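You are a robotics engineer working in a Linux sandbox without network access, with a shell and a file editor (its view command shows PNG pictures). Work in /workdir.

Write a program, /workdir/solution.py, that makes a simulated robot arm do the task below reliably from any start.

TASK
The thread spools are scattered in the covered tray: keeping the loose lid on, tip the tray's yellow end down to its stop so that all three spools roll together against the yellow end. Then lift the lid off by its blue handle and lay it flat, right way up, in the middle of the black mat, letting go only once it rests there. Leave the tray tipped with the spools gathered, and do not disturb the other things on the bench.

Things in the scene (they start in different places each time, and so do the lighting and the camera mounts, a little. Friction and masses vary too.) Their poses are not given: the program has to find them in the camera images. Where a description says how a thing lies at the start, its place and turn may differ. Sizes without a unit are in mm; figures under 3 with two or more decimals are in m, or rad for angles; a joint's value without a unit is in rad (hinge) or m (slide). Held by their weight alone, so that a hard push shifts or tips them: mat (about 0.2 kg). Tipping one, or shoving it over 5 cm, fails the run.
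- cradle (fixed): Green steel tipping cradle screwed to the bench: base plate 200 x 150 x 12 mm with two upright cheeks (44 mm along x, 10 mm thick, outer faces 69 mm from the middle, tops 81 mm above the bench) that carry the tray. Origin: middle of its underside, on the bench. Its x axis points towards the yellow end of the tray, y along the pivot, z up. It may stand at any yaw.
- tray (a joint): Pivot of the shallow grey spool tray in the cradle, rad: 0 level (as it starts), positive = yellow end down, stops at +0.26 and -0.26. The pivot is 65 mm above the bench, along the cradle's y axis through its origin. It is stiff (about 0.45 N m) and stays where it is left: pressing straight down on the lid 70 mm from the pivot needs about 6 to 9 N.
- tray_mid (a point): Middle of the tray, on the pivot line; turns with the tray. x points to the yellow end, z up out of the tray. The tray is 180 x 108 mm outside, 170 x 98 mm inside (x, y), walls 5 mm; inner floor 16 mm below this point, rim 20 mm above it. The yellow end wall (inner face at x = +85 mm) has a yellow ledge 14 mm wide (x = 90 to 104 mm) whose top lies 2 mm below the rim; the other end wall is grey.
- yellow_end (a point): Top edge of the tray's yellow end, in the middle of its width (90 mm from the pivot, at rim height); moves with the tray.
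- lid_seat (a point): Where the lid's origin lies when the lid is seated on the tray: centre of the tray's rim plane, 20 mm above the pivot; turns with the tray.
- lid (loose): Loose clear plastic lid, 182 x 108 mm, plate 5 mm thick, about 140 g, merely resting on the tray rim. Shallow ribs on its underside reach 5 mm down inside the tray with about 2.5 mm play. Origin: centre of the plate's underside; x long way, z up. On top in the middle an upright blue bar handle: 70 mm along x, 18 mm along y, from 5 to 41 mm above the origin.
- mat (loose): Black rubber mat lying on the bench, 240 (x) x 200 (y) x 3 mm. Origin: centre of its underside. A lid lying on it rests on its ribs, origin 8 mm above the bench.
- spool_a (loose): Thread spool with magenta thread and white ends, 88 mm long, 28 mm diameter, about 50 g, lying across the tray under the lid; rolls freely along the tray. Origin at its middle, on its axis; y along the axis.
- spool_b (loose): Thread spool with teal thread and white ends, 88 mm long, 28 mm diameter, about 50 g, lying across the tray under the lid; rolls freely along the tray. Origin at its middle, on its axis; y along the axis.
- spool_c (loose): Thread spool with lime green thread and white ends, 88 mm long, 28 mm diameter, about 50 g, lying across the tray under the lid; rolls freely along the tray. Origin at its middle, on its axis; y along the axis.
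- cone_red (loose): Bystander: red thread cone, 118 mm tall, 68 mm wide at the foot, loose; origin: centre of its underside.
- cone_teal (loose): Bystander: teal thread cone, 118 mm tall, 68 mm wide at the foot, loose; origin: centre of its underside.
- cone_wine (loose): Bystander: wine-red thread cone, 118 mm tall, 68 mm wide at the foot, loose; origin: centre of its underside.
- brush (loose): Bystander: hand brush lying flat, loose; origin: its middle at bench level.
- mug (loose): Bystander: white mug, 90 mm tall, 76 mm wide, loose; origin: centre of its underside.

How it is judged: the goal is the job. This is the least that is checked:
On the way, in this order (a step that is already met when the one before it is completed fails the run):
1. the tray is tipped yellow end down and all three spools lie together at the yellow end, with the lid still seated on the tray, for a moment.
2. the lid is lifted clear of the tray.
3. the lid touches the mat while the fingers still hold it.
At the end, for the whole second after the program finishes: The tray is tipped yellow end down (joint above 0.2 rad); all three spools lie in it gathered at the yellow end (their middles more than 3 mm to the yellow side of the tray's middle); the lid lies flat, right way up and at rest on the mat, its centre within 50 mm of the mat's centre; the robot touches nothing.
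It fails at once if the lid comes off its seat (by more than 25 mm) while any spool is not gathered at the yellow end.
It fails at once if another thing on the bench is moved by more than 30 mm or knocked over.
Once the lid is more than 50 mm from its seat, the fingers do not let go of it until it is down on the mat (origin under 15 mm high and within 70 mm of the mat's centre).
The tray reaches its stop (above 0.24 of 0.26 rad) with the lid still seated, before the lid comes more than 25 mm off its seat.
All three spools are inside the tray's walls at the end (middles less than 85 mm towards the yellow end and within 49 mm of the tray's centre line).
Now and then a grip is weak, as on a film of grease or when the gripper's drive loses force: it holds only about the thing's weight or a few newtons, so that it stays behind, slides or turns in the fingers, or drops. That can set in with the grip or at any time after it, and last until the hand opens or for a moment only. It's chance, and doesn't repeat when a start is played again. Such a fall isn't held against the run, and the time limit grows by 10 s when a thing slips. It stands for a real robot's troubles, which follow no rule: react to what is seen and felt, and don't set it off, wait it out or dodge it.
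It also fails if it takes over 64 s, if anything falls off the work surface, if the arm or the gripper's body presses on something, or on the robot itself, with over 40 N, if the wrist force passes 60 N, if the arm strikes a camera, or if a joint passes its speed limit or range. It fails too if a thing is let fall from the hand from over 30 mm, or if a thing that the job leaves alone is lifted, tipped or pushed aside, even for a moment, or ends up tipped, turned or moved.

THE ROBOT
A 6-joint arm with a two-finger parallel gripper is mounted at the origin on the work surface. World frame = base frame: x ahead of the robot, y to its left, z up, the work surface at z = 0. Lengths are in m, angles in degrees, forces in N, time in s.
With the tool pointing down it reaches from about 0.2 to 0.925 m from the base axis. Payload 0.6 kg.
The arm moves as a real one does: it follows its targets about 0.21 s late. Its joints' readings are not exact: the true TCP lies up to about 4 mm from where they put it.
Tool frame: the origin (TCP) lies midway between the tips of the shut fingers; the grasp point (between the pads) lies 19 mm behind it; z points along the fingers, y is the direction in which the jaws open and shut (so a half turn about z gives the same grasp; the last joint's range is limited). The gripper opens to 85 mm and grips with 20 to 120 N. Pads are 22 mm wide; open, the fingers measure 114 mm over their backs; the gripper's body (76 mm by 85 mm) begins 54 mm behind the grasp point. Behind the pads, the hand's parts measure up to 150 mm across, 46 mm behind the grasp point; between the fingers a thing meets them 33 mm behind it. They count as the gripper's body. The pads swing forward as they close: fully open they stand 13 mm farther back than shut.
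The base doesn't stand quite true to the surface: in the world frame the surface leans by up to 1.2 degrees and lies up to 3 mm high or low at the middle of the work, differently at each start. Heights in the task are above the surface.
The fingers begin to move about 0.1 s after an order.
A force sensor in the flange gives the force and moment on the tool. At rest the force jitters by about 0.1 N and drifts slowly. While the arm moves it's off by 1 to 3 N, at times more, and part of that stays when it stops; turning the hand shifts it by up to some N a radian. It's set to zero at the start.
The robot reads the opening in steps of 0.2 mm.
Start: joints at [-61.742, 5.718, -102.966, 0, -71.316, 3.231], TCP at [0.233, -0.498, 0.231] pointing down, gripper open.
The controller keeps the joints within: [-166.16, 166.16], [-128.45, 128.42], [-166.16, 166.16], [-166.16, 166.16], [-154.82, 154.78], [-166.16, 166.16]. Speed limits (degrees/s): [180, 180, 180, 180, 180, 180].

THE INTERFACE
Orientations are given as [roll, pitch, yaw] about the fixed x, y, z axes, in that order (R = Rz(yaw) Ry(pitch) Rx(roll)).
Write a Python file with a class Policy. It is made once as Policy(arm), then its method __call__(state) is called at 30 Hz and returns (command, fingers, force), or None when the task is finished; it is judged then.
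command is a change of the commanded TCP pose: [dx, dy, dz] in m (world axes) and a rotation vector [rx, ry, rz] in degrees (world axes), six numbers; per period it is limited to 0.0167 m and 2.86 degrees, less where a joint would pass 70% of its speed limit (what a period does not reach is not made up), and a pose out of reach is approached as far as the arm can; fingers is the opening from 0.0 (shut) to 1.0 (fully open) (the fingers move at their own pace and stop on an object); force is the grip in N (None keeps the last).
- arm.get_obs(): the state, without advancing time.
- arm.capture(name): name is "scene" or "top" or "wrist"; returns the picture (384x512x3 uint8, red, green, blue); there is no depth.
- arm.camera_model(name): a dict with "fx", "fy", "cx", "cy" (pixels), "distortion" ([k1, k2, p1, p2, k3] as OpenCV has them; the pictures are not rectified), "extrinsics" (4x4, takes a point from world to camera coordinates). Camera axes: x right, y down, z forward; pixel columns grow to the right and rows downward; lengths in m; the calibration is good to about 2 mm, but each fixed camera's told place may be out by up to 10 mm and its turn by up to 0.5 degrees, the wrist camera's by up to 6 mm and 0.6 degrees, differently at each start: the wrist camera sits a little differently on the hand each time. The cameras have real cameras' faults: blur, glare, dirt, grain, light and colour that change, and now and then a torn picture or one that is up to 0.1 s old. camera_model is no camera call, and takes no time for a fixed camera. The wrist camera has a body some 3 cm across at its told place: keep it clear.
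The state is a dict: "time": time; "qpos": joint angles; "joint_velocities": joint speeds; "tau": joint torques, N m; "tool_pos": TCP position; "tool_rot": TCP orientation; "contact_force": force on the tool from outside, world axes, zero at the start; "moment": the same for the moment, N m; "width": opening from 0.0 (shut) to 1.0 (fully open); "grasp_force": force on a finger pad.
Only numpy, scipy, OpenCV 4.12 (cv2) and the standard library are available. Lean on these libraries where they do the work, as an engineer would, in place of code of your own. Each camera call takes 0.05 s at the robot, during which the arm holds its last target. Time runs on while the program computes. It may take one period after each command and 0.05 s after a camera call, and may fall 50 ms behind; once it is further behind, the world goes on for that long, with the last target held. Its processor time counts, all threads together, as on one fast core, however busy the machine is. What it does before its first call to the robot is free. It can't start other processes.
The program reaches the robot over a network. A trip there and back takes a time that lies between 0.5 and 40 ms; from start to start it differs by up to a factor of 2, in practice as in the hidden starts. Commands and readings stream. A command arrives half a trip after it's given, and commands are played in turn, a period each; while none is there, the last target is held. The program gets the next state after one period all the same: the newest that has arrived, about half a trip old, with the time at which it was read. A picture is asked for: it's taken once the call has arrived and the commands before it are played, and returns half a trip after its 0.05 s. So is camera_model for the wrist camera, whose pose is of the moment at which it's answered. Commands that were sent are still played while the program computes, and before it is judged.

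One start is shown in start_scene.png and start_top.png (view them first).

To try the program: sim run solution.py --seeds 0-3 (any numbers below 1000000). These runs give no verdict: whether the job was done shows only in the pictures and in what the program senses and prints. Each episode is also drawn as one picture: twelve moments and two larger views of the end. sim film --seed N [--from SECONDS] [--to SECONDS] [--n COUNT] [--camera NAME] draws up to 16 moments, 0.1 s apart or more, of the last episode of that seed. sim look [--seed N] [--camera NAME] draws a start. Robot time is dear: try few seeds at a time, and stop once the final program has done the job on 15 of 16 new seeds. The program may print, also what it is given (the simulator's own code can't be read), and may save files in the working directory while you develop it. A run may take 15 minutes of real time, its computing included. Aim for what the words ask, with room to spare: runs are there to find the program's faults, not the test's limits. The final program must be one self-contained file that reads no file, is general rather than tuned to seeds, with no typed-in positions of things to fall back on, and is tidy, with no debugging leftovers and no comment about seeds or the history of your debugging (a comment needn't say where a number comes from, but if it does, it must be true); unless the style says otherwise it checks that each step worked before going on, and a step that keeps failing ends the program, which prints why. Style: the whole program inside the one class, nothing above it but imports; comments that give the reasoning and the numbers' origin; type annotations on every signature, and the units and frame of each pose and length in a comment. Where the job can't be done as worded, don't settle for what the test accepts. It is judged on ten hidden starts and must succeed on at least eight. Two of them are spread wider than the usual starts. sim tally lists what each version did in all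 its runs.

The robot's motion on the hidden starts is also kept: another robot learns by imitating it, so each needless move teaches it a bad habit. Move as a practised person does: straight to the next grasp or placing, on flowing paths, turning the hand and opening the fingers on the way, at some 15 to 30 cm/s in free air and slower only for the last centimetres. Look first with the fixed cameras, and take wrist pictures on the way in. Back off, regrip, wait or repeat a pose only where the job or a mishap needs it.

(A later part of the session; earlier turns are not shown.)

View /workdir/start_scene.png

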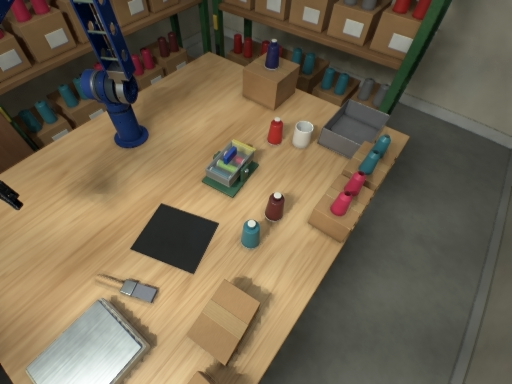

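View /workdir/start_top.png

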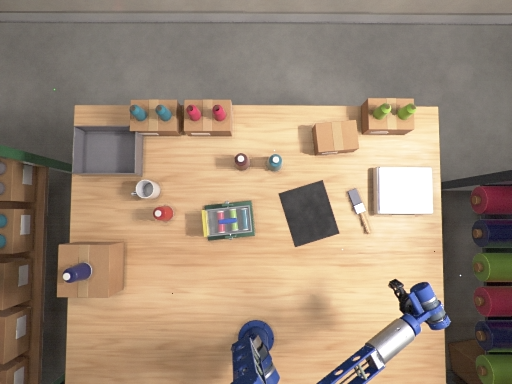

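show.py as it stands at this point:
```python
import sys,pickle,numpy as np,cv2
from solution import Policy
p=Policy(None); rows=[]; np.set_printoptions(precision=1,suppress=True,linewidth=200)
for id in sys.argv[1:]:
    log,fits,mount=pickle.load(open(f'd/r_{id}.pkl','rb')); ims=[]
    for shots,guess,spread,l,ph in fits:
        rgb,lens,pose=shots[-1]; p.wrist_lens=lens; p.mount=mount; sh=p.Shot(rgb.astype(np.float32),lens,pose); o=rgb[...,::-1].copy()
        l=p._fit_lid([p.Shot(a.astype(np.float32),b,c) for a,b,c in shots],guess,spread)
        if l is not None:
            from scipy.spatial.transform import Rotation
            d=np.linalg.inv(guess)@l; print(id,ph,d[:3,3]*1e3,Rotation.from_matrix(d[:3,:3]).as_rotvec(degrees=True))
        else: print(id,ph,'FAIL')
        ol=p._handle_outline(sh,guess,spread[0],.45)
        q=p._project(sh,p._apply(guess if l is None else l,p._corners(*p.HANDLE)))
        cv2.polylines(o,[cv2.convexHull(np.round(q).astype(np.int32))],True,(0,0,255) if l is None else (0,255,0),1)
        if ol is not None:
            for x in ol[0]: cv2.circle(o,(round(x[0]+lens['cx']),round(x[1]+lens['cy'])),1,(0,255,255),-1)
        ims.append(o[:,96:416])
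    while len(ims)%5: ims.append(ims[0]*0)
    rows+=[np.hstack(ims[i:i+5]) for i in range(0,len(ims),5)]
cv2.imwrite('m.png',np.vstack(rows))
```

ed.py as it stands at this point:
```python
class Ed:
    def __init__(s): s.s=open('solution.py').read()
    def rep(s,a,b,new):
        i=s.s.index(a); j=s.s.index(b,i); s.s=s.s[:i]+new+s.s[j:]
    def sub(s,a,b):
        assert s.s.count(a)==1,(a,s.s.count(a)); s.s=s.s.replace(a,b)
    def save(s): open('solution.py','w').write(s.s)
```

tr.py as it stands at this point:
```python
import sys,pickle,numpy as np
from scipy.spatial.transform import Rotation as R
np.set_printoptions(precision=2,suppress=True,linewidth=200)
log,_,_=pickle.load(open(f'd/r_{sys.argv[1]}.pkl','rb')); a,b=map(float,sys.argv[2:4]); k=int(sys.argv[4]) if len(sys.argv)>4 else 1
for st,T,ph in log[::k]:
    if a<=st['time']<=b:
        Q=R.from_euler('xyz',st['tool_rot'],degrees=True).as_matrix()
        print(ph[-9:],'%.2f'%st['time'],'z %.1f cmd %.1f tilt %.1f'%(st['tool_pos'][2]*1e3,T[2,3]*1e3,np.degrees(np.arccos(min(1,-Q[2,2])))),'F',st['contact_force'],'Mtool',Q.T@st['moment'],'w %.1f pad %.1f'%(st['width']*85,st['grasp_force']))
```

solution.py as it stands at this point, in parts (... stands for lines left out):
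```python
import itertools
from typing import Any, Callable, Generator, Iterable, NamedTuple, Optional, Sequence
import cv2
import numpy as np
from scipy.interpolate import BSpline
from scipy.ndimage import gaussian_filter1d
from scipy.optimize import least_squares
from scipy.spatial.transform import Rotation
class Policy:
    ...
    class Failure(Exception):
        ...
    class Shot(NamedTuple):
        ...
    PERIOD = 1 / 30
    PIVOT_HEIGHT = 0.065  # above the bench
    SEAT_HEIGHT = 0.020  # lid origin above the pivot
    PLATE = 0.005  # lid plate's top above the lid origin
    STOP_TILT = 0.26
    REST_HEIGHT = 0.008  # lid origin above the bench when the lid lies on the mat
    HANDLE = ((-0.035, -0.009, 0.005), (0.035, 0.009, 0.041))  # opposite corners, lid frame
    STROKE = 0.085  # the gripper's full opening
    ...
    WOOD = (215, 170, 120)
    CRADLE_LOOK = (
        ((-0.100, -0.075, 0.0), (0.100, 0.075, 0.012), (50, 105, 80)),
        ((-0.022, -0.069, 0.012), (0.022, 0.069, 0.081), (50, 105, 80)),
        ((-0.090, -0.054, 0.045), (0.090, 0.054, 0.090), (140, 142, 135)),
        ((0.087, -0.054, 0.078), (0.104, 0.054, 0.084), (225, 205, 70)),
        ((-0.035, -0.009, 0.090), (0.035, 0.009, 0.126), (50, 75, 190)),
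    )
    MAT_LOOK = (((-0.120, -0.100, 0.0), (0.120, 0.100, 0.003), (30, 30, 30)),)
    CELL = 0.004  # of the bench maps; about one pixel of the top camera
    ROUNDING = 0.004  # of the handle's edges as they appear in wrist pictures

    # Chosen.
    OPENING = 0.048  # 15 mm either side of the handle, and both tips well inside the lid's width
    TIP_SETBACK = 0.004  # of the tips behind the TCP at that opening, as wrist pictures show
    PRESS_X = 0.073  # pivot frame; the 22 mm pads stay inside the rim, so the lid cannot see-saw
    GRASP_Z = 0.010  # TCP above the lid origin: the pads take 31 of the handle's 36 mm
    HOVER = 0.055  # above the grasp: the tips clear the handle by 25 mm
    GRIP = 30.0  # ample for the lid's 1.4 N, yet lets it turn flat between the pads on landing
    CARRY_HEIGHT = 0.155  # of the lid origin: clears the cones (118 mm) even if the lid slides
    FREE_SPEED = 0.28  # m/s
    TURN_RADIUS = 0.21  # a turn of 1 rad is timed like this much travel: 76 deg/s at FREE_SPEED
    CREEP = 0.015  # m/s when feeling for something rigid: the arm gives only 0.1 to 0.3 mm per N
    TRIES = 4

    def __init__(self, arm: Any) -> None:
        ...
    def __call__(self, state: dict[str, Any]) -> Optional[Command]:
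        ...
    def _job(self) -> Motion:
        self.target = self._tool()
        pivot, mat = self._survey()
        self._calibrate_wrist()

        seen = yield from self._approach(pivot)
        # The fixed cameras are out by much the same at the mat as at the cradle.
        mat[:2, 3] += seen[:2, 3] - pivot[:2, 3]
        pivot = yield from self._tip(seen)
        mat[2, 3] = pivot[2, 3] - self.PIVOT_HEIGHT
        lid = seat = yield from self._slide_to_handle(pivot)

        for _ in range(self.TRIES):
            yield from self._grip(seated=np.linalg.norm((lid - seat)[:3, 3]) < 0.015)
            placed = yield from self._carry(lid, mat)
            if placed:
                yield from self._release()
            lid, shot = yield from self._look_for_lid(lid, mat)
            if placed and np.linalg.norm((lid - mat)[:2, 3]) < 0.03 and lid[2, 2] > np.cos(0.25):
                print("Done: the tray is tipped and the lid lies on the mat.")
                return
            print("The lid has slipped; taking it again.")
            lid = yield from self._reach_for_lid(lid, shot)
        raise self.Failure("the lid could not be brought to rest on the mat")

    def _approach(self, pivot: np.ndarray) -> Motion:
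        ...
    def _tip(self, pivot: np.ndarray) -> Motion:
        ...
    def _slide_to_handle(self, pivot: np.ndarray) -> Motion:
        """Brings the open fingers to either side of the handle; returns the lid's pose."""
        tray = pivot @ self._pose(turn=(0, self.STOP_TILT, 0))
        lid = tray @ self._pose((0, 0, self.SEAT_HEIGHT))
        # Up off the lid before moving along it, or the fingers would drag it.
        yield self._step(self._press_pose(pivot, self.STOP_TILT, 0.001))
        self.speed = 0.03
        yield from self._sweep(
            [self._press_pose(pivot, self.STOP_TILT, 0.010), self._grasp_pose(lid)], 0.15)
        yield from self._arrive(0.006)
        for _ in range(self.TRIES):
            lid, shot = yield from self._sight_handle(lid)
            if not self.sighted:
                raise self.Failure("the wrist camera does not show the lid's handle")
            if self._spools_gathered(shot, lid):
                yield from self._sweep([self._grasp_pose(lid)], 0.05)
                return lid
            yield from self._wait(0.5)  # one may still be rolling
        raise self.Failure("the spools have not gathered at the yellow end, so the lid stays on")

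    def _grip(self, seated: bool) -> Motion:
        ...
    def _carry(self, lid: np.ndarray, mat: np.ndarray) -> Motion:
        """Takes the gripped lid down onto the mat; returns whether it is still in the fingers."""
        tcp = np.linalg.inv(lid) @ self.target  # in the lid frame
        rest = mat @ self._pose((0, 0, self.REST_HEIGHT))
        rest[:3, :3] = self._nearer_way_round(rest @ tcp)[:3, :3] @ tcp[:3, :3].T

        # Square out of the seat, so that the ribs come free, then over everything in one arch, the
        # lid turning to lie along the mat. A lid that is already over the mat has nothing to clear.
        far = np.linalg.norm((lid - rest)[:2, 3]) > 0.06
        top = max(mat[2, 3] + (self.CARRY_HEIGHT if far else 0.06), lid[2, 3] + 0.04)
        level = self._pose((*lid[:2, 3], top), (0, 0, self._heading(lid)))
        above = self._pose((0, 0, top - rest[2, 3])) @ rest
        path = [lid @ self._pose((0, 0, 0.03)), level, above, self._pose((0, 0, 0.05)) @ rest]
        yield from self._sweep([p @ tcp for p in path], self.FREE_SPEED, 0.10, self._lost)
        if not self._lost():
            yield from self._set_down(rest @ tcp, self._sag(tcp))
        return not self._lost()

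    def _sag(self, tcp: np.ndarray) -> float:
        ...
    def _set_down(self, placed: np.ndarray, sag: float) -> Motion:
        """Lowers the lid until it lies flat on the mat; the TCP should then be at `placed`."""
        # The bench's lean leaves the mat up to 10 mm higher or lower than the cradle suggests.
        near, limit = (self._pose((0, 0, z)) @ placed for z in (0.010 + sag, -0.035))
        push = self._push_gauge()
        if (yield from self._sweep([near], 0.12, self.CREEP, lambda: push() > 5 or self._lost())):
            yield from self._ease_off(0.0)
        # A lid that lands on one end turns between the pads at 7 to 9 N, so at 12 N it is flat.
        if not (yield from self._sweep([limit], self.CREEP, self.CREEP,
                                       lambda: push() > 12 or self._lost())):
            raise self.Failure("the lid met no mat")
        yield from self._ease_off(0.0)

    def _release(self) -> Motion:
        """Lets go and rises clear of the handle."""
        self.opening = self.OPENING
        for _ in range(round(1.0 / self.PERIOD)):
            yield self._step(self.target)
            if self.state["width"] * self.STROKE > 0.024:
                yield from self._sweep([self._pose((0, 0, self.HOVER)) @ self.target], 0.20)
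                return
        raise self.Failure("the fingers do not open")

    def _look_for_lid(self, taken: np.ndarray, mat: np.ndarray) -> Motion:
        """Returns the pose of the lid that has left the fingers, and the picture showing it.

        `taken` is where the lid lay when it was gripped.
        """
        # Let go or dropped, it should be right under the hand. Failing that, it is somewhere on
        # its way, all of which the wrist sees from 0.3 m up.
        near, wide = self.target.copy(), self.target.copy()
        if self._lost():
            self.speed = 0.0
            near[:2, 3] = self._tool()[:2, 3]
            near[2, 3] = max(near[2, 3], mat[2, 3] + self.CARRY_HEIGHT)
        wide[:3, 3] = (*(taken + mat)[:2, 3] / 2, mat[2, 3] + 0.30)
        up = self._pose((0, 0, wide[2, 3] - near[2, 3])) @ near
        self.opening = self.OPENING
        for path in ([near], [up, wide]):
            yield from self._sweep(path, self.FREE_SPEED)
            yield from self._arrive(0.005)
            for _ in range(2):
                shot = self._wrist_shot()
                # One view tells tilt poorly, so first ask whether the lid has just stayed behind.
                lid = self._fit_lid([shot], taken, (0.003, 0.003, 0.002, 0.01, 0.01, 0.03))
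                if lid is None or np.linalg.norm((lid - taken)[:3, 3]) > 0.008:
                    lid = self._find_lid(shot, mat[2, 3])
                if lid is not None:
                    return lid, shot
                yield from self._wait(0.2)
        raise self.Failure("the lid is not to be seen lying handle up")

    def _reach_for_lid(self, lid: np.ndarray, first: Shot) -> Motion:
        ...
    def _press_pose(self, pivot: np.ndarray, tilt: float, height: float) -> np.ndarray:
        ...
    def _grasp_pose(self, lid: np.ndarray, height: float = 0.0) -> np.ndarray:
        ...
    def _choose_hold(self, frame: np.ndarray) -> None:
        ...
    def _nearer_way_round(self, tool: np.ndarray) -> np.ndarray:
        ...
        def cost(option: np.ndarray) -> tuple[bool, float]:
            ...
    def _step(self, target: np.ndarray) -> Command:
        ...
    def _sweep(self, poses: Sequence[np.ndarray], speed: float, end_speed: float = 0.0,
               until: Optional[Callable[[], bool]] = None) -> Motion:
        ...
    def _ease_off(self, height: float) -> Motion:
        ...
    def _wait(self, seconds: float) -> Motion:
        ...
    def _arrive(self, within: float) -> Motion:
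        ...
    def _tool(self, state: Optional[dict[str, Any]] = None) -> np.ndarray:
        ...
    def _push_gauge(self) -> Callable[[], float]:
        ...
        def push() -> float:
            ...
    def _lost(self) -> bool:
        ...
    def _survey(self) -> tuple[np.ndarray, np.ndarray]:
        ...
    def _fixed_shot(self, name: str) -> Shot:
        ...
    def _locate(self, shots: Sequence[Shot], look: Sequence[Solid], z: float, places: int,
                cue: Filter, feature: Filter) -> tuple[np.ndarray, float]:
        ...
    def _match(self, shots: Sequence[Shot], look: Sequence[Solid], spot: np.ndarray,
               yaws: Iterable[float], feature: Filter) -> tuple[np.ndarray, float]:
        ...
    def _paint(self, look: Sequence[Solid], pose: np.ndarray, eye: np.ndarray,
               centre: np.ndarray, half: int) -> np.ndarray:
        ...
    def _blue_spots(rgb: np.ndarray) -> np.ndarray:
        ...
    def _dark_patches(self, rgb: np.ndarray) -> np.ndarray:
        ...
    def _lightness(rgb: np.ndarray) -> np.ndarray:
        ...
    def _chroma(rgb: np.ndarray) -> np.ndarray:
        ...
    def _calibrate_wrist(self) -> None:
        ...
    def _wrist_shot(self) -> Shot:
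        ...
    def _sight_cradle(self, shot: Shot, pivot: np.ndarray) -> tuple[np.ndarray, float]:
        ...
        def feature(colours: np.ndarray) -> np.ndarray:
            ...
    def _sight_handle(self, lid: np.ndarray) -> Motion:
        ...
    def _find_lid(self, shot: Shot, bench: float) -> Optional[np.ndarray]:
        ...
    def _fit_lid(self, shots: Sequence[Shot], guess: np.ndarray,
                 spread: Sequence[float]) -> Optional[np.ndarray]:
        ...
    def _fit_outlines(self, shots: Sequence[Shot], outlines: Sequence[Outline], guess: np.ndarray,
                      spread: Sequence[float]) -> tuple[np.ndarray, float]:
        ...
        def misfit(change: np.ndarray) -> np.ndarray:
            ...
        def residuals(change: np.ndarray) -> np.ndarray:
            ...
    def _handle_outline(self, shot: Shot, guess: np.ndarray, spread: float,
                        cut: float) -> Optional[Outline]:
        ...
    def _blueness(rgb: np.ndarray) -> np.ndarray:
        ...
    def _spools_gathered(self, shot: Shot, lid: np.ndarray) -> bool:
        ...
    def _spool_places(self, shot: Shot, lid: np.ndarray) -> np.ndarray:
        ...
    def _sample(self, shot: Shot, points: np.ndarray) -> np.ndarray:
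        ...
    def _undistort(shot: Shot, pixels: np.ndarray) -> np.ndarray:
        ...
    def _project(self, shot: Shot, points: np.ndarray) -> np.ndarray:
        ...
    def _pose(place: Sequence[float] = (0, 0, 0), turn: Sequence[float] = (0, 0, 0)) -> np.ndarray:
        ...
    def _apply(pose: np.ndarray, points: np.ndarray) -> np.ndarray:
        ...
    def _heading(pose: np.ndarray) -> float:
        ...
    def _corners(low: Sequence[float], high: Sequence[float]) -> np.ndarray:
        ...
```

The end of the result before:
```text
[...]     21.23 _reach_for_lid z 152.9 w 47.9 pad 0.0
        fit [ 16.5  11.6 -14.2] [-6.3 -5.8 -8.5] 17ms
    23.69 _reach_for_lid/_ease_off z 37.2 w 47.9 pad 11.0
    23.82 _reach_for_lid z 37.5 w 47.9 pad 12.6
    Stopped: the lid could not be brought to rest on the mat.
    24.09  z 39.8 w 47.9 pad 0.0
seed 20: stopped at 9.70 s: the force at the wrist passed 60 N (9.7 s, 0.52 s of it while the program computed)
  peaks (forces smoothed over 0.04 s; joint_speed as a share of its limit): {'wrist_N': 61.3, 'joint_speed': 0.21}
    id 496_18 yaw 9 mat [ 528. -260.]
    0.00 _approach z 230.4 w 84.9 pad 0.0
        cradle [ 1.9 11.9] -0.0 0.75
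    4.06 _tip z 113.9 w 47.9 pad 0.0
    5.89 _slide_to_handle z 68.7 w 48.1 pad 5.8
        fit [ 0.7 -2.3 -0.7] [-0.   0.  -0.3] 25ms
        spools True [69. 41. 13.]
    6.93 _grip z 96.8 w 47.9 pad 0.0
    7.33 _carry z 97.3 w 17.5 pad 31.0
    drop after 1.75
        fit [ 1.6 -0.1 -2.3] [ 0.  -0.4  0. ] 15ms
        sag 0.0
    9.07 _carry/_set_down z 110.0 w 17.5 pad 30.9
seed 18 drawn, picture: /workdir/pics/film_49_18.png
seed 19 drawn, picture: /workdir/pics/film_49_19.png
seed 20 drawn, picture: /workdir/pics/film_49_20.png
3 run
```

```bash
cd /workdir; python3 show.py 604_184 >/dev/null; sim film --seed 20 --from 8.9 --to 9.7 --n 8 --camera wrist; sim film --seed 19 --from 8.2 --to 13 --n 12 --camera scene
```

View /workdir/m.png

View /workdir/pics/film_49_19.png

View /workdir/pics/film_49_20.png

```text
picture: /workdir/pics/part_1_20.png
picture: /workdir/pics/part_2_19.png
```

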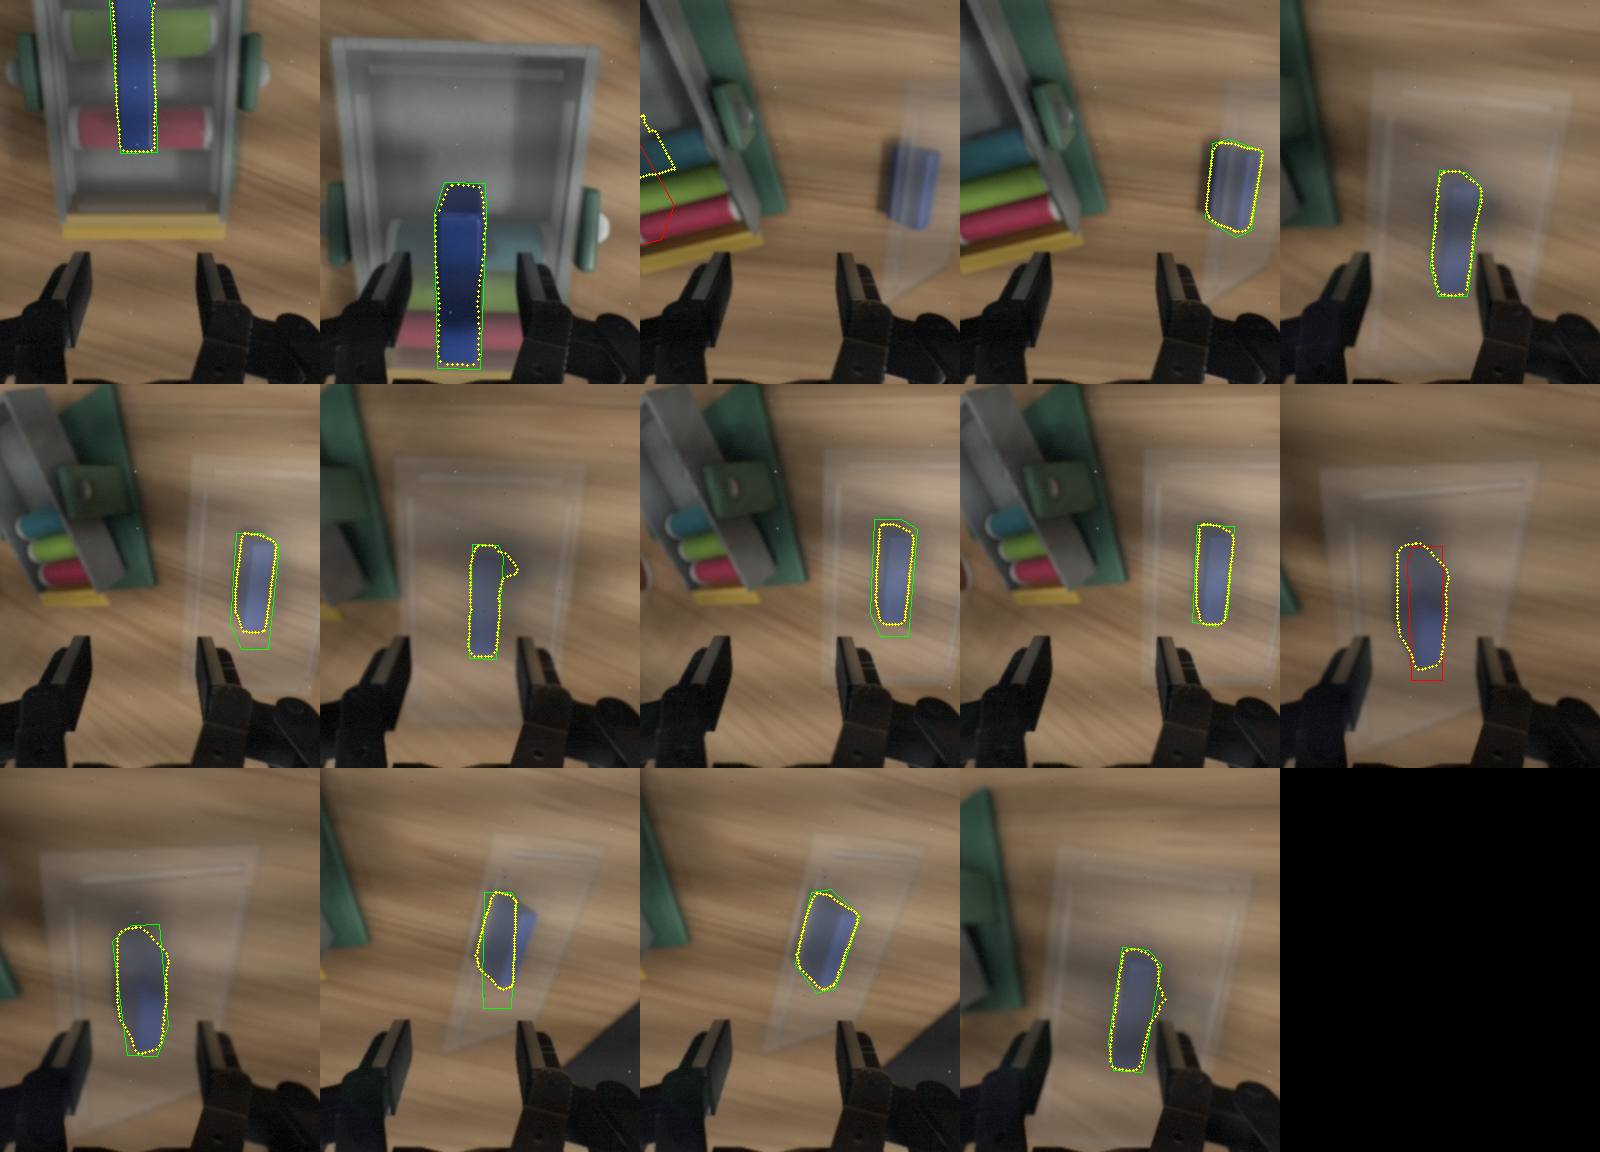

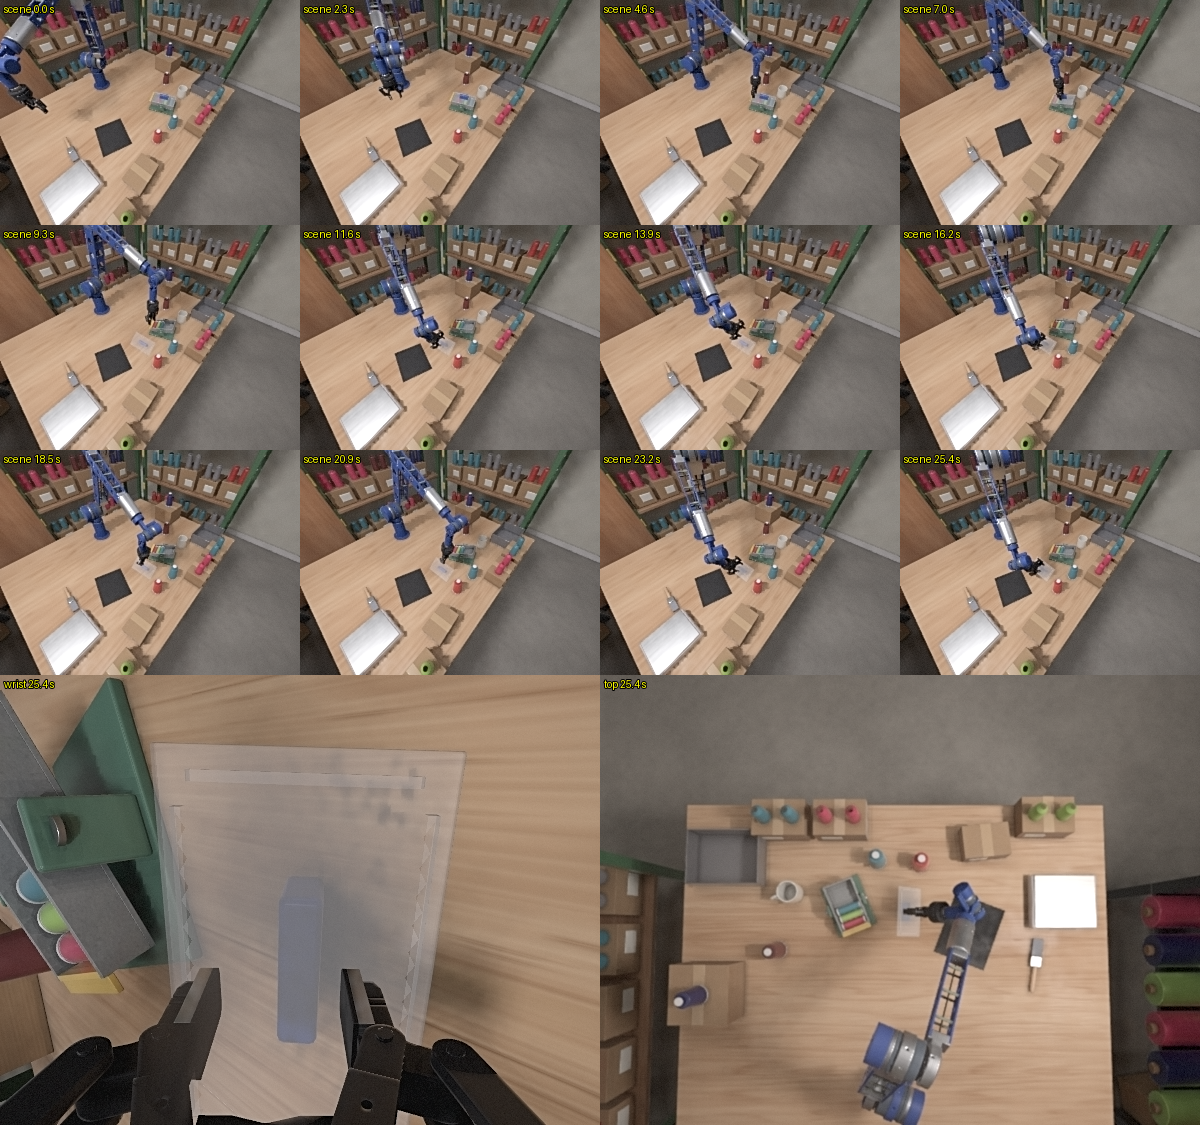

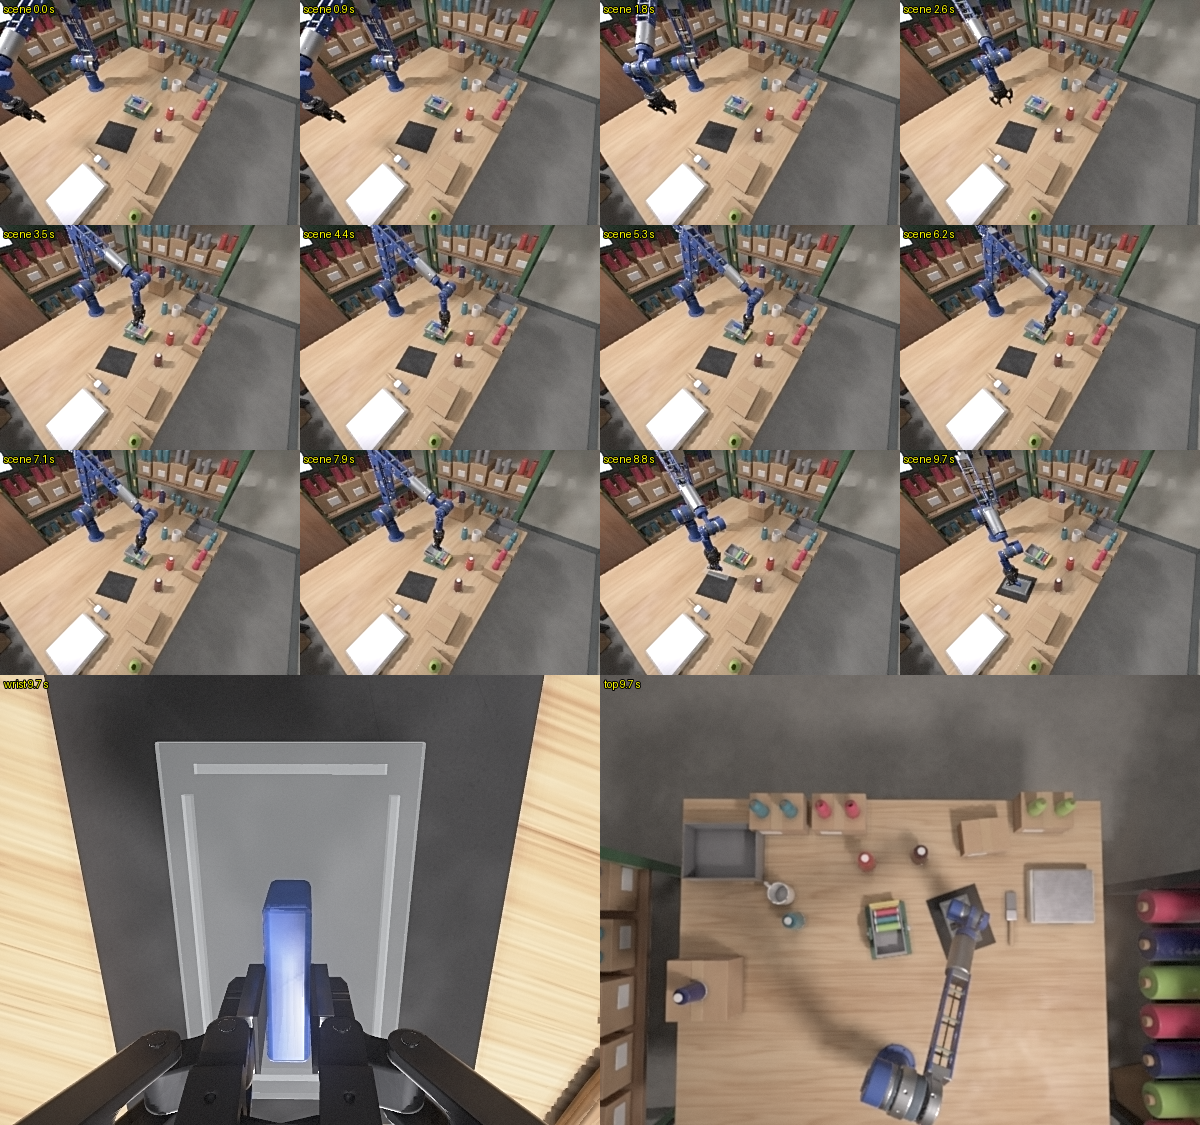

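```bash
cd /workdir; python3 - <<'E'
from ed import Ed
e=Ed(); rep,sub=e.rep,e.sub
sub("    GRIP = 30.0  # ample for the lid's 1.4 N, yet lets it turn flat between the pads on landing\n",
"    # The gripper's least, and ample for the lid's 1.4 N. On landing the lid can then turn flat\n    # between the pads, and if it lands early they slide before the wrist is overloaded.\n    GRIP = 20.0\n")
rep("        if (yield from self._sweep([near], 0.12","    def _release",'''        if (yield from self._sweep([near], 0.08, self.CREEP, lambda: push() > 5 or self._lost())):
            yield from self._ease_off(0.03 if self._lost() else 0.0)
        # A lid that lands on one end turns between the pads at about 6 N, so at 10 N it is flat.
        if not (yield from self._sweep([limit], self.CREEP, self.CREEP,
                                       lambda: push() > 10 or self._lost())):
            raise self.Failure("the lid met no mat")
        if not self._lost():
            yield from self._ease_off(0.0)

''')
sub("self.FREE_SPEED, 0.10, self._lost)","self.FREE_SPEED, 0.08, self._lost)")
sub("taken)[:3, 3]) > 0.008","taken)[:3, 3]) > 0.005")
sub("""        for _ in range(self.TRIES):
            yield from self._grip(""","""        for attempt in range(self.TRIES):
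            if attempt:
                print("The lid has slipped; taking it again.")
                lid = yield from self._reach_for_lid(lid, shot)
            yield from self._grip(""")
sub("""            print("The lid has slipped; taking it again.")
            lid = yield from self._reach_for_lid(lid, shot)
        raise""","""        raise""")
sub("        lid = seat = yield from self._slide_to_handle(pivot)\n","        seat, shot = yield from self._slide_to_handle(pivot)\n        lid = seat\n")
sub("""                yield from self._sweep([self._grasp_pose(lid)], 0.05)
                return lid""","""                yield from self._sweep([self._grasp_pose(lid)], 0.05)
                return lid, shot""")
sub("""\"\"\"Brings the open fingers to either side of the handle; returns the lid's pose.\"\"\"""","""\"\"\"Slides the open fingers beside the handle; returns the lid's pose and a picture of it.\"\"\"""")
e.save()
E
sed -n 669,673p solution.py; awk 'length>100{print FNR": "$0}' solution.py
cat solution.py wrap.txt drop.txt > devdrop.py; cat solution.py wrap.txt tilt.txt > devtilt.py; sim run devdrop.py --seeds 20 | grep -v printed; sim run devtilt.py --seeds 21 | grep -v printed; python3 tr.py 608_118 10.5 14 3
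```

```text
        low, high = np.array(self.HANDLE)
        corners = self._corners(low + self.ROUNDING, high - self.ROUNDING)
        views = [np.linalg.inv(shot.pose) @ guess for shot in shots]

        def misfit(change: np.ndarray) -> np.ndarray:
674:             """Distance in pixels of each outline point from the handle's edge that faces its way."""
seed 20: ran (11.99 s, 0.24 s of it while the program computed)
  peaks (forces smoothed over 0.04 s; joint_speed as a share of its limit): {'wrist_N': 55.32, 'joint_speed': 0.22}
    id 496_18 yaw 9 mat [ 528. -260.]
    0.00 _approach z 230.4 w 84.9 pad 0.0
        cradle [ 1.9 11.9] -0.0 0.75
    3.78 _tip z 113.9 w 47.9 pad 0.0
    5.65 _slide_to_handle z 68.7 w 48.1 pad 6.2
        fit [ 0.6 -2.2 -0.7] [ 0.   0.  -0.5] 16ms
        spools True [69. 41. 13.]
    6.69 _grip z 96.7 w 47.9 pad 0.0
    7.09 _carry z 97.2 w 17.5 pad 21.9
    drop after 1.75
        fit [ 1.5 -0.1 -2.3] [ 0. -1.  0.] 8ms
        sag 0.0
    8.86 _carry/_set_down z 104.9 w 17.5 pad 21.8
    9.71 _release z 49.6 w 16.7 pad 23.6
    10.47 _look_for_lid z 89.2 w 47.9 pad 0.0
        fit FAILED
        fit [ -1.  -2. -10.] [-3.7  0.7  0.4] 12ms
    Done: the tray is tipped and the lid lies on the mat.
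    10.61  z 100.5 w 47.9 pad 0.0
seed 20 drawn, picture: /workdir/pics/film_50_20.png
1 run
seed 21: ran (14.82 s, 0.61 s of it while the program computed)
  peaks (forces smoothed over 0.04 s; joint_speed as a share of its limit): {'wrist_N': 22.56, 'joint_speed': 0.3}
    id 608_118 yaw -148 mat [ 448. -338.]
    0.00 _approach z 230.4 w 84.9 pad 0.0
        cradle [4.2 6.8] 0.0 0.75
    4.29 _tip z 116.5 w 47.9 pad 0.0
    5.89 _slide_to_handle z 71.5 w 48.1 pad 7.1
        fit [ 0.1 -0.9 -0.9] [-0.1  0.1 -0.1] 13ms
        spools True [73. 43. 11.]
    6.87 _grip z 99.2 w 47.9 pad 0.0
    7.27 _carry z 100.1 w 17.5 pad 23.0
        fit [ 0.7 -0.3 -6. ] [-0.   1.5  0. ] 13ms
        sag 3.8
    9.93 _carry/_set_down z 101.1 w 17.5 pad 22.7
    12.47 _release z 31.0 w 17.5 pad 29.1
    13.24 _look_for_lid z 71.1 w 47.9 pad 0.0
        fit FAILED
        fit [-4.2  1.4  5.1] [ 1.7 -0.8  0.2] 16ms
    Done: the tray is tipped and the lid lies on the mat.
    13.38  z 82.5 w 47.9 pad 0.0
seed 21 drawn, picture: /workdir/pics/film_51_21.png
1 run
_set_down 10.54 z 61.1 cmd 50.4 tilt 6.0 F [ 0.22 -0.28 -1.03] Mtool [-0.01 -0.12  0.01] w 17.5 pad 22.7
_set_down 10.64 z 57.1 cmd 48.3 tilt 7.8 F [-0.12  1.1  -0.66] Mtool [-0.01 -0.15  0.02] w 17.5 pad 22.7
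_set_down 10.74 z 53.3 cmd 46.8 tilt 9.6 F [-0.32  0.51 -0.65] Mtool [-0.01 -0.19  0.01] w 17.5 pad 22.7
_set_down 10.84 z 50.5 cmd 45.3 tilt 10.6 F [-0.58  0.53 -1.34] Mtool [-0.   -0.22  0.01] w 17.5 pad 22.7
_set_down 10.94 z 48.7 cmd 43.8 tilt 11.2 F [-0.21  0.29 -1.37] Mtool [ 0.   -0.2   0.01] w 17.5 pad 22.7
_set_down 11.04 z 47.8 cmd 42.3 tilt 11.5 F [-0.37  0.35 -0.92] Mtool [ 0.01 -0.21  0.  ] w 17.5 pad 22.7
_set_down 11.14 z 46.6 cmd 40.8 tilt 11.6 F [0.1  0.46 1.71] Mtool [-0.03 -0.31 -0.  ] w 17.5 pad 23.1
_set_down 11.24 z 45.6 cmd 39.3 tilt 11.7 F [0.28 0.99 4.59] Mtool [-0.06 -0.46  0.02] w 17.5 pad 23.5
_set_down 11.34 z 44.3 cmd 37.8 tilt 11.8 F [1.73 0.42 4.77] Mtool [-0.01 -0.12 -0.01] w 17.5 pad 23.5
_set_down 11.44 z 43.1 cmd 36.3 tilt 11.9 F [ 3.04 -0.75  5.59] Mtool [ 0.    0.15 -0.04] w 17.5 pad 23.7
_set_down 11.54 z 42.0 cmd 34.8 tilt 12.0 F [ 3.93 -0.75  6.16] Mtool [ 0.01  0.3  -0.03] w 17.5 pad 23.7
_set_down 11.64 z 40.8 cmd 33.3 tilt 12.1 F [ 3.87 -1.2   6.6 ] Mtool [ 0.01  0.38 -0.06] w 17.5 pad 23.8
_set_down 11.74 z 39.6 cmd 31.8 tilt 12.1 F [ 4.46 -1.71  6.67] Mtool [-0.01  0.51 -0.09] w 17.5 pad 23.9
_set_down 11.84 z 38.2 cmd 30.3 tilt 12.1 F [ 4.52 -2.01  6.94] Mtool [-0.03  0.46 -0.1 ] w 17.5 pad 24.0
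_set_down 11.94 z 36.5 cmd 28.8 tilt 12.1 F [ 3.85 -1.89  6.26] Mtool [-0.06  0.39 -0.11] w 17.5 pad 24.0
_set_down 12.04 z 34.7 cmd 27.3 tilt 12.0 F [ 3.55 -1.41  6.41] Mtool [-0.09  0.33 -0.1 ] w 17.5 pad 24.1
_set_down 12.14 z 33.1 cmd 25.8 tilt 12.0 F [ 4.11 -2.04  6.43] Mtool [-0.06  0.41 -0.11] w 17.5 pad 24.2
_set_down 12.24 z 32.0 cmd 24.3 tilt 12.1 F [ 4.66 -1.29  7.27] Mtool [-0.01  0.47 -0.11] w 17.5 pad 24.5
_set_down 12.34 z 31.1 cmd 31.1 tilt 12.1 F [ 2.42  2.41 16.41] Mtool [-0.13  0.15  0.  ] w 17.5 pad 28.4
_set_down 12.44 z 30.9 cmd 31.1 tilt 12.1 F [-0.97  4.68 23.71] Mtool [-0.38 -0.28  0.04] w 17.5 pad 31.6
_release 12.54 z 31.6 cmd 31.1 tilt 12.1 F [ 3.46 -2.15  5.75] Mtool [-0.24  0.46 -0.18] w 17.5 pad 24.7
_release 12.64 z 31.1 cmd 31.1 tilt 11.7 F [-0.47  0.14 -0.28] Mtool [ 0.01 -0.13  0.01] w 22.2 pad 0.0
_release 12.74 z 29.9 cmd 35.8 tilt 11.4 F [-0.11  0.52  0.11] Mtool [ 0.   -0.16  0.01] w 37.0 pad 0.0
_release 12.84 z 30.7 cmd 47.4 tilt 11.4 F [0.33 0.07 0.11] Mtool [-0.   -0.12  0.  ] w 47.9 pad 0.0
_release 12.94 z 34.2 cmd 64.4 tilt 11.3 F [-0.32  0.36  0.28] Mtool [-0.01 -0.14 -0.  ] w 47.9 pad 0.0
_release 13.04 z 43.4 cmd 77.4 tilt 11.4 F [ 0.07 -0.03 -0.83] Mtool [-0.01 -0.13  0.01] w 47.9 pad 0.0
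_release 13.14 z 57.5 cmd 84.8 tilt 11.5 F [ 0.12  0.85 -0.23] Mtool [-0.01 -0.12  0.01] w 47.9 pad 0.0
k_for_lid 13.24 z 71.1 cmd 86.1 tilt 11.7 F [-0.64  0.09  0.31] Mtool [-0.01 -0.11  0.01] w 47.9 pad 0.0
k_for_lid 13.34 z 80.6 cmd 86.1 tilt 11.7 F [ 0.74  0.61 -0.19] Mtool [-0.01 -0.11  0.01] w 47.9 pad 0.0
```

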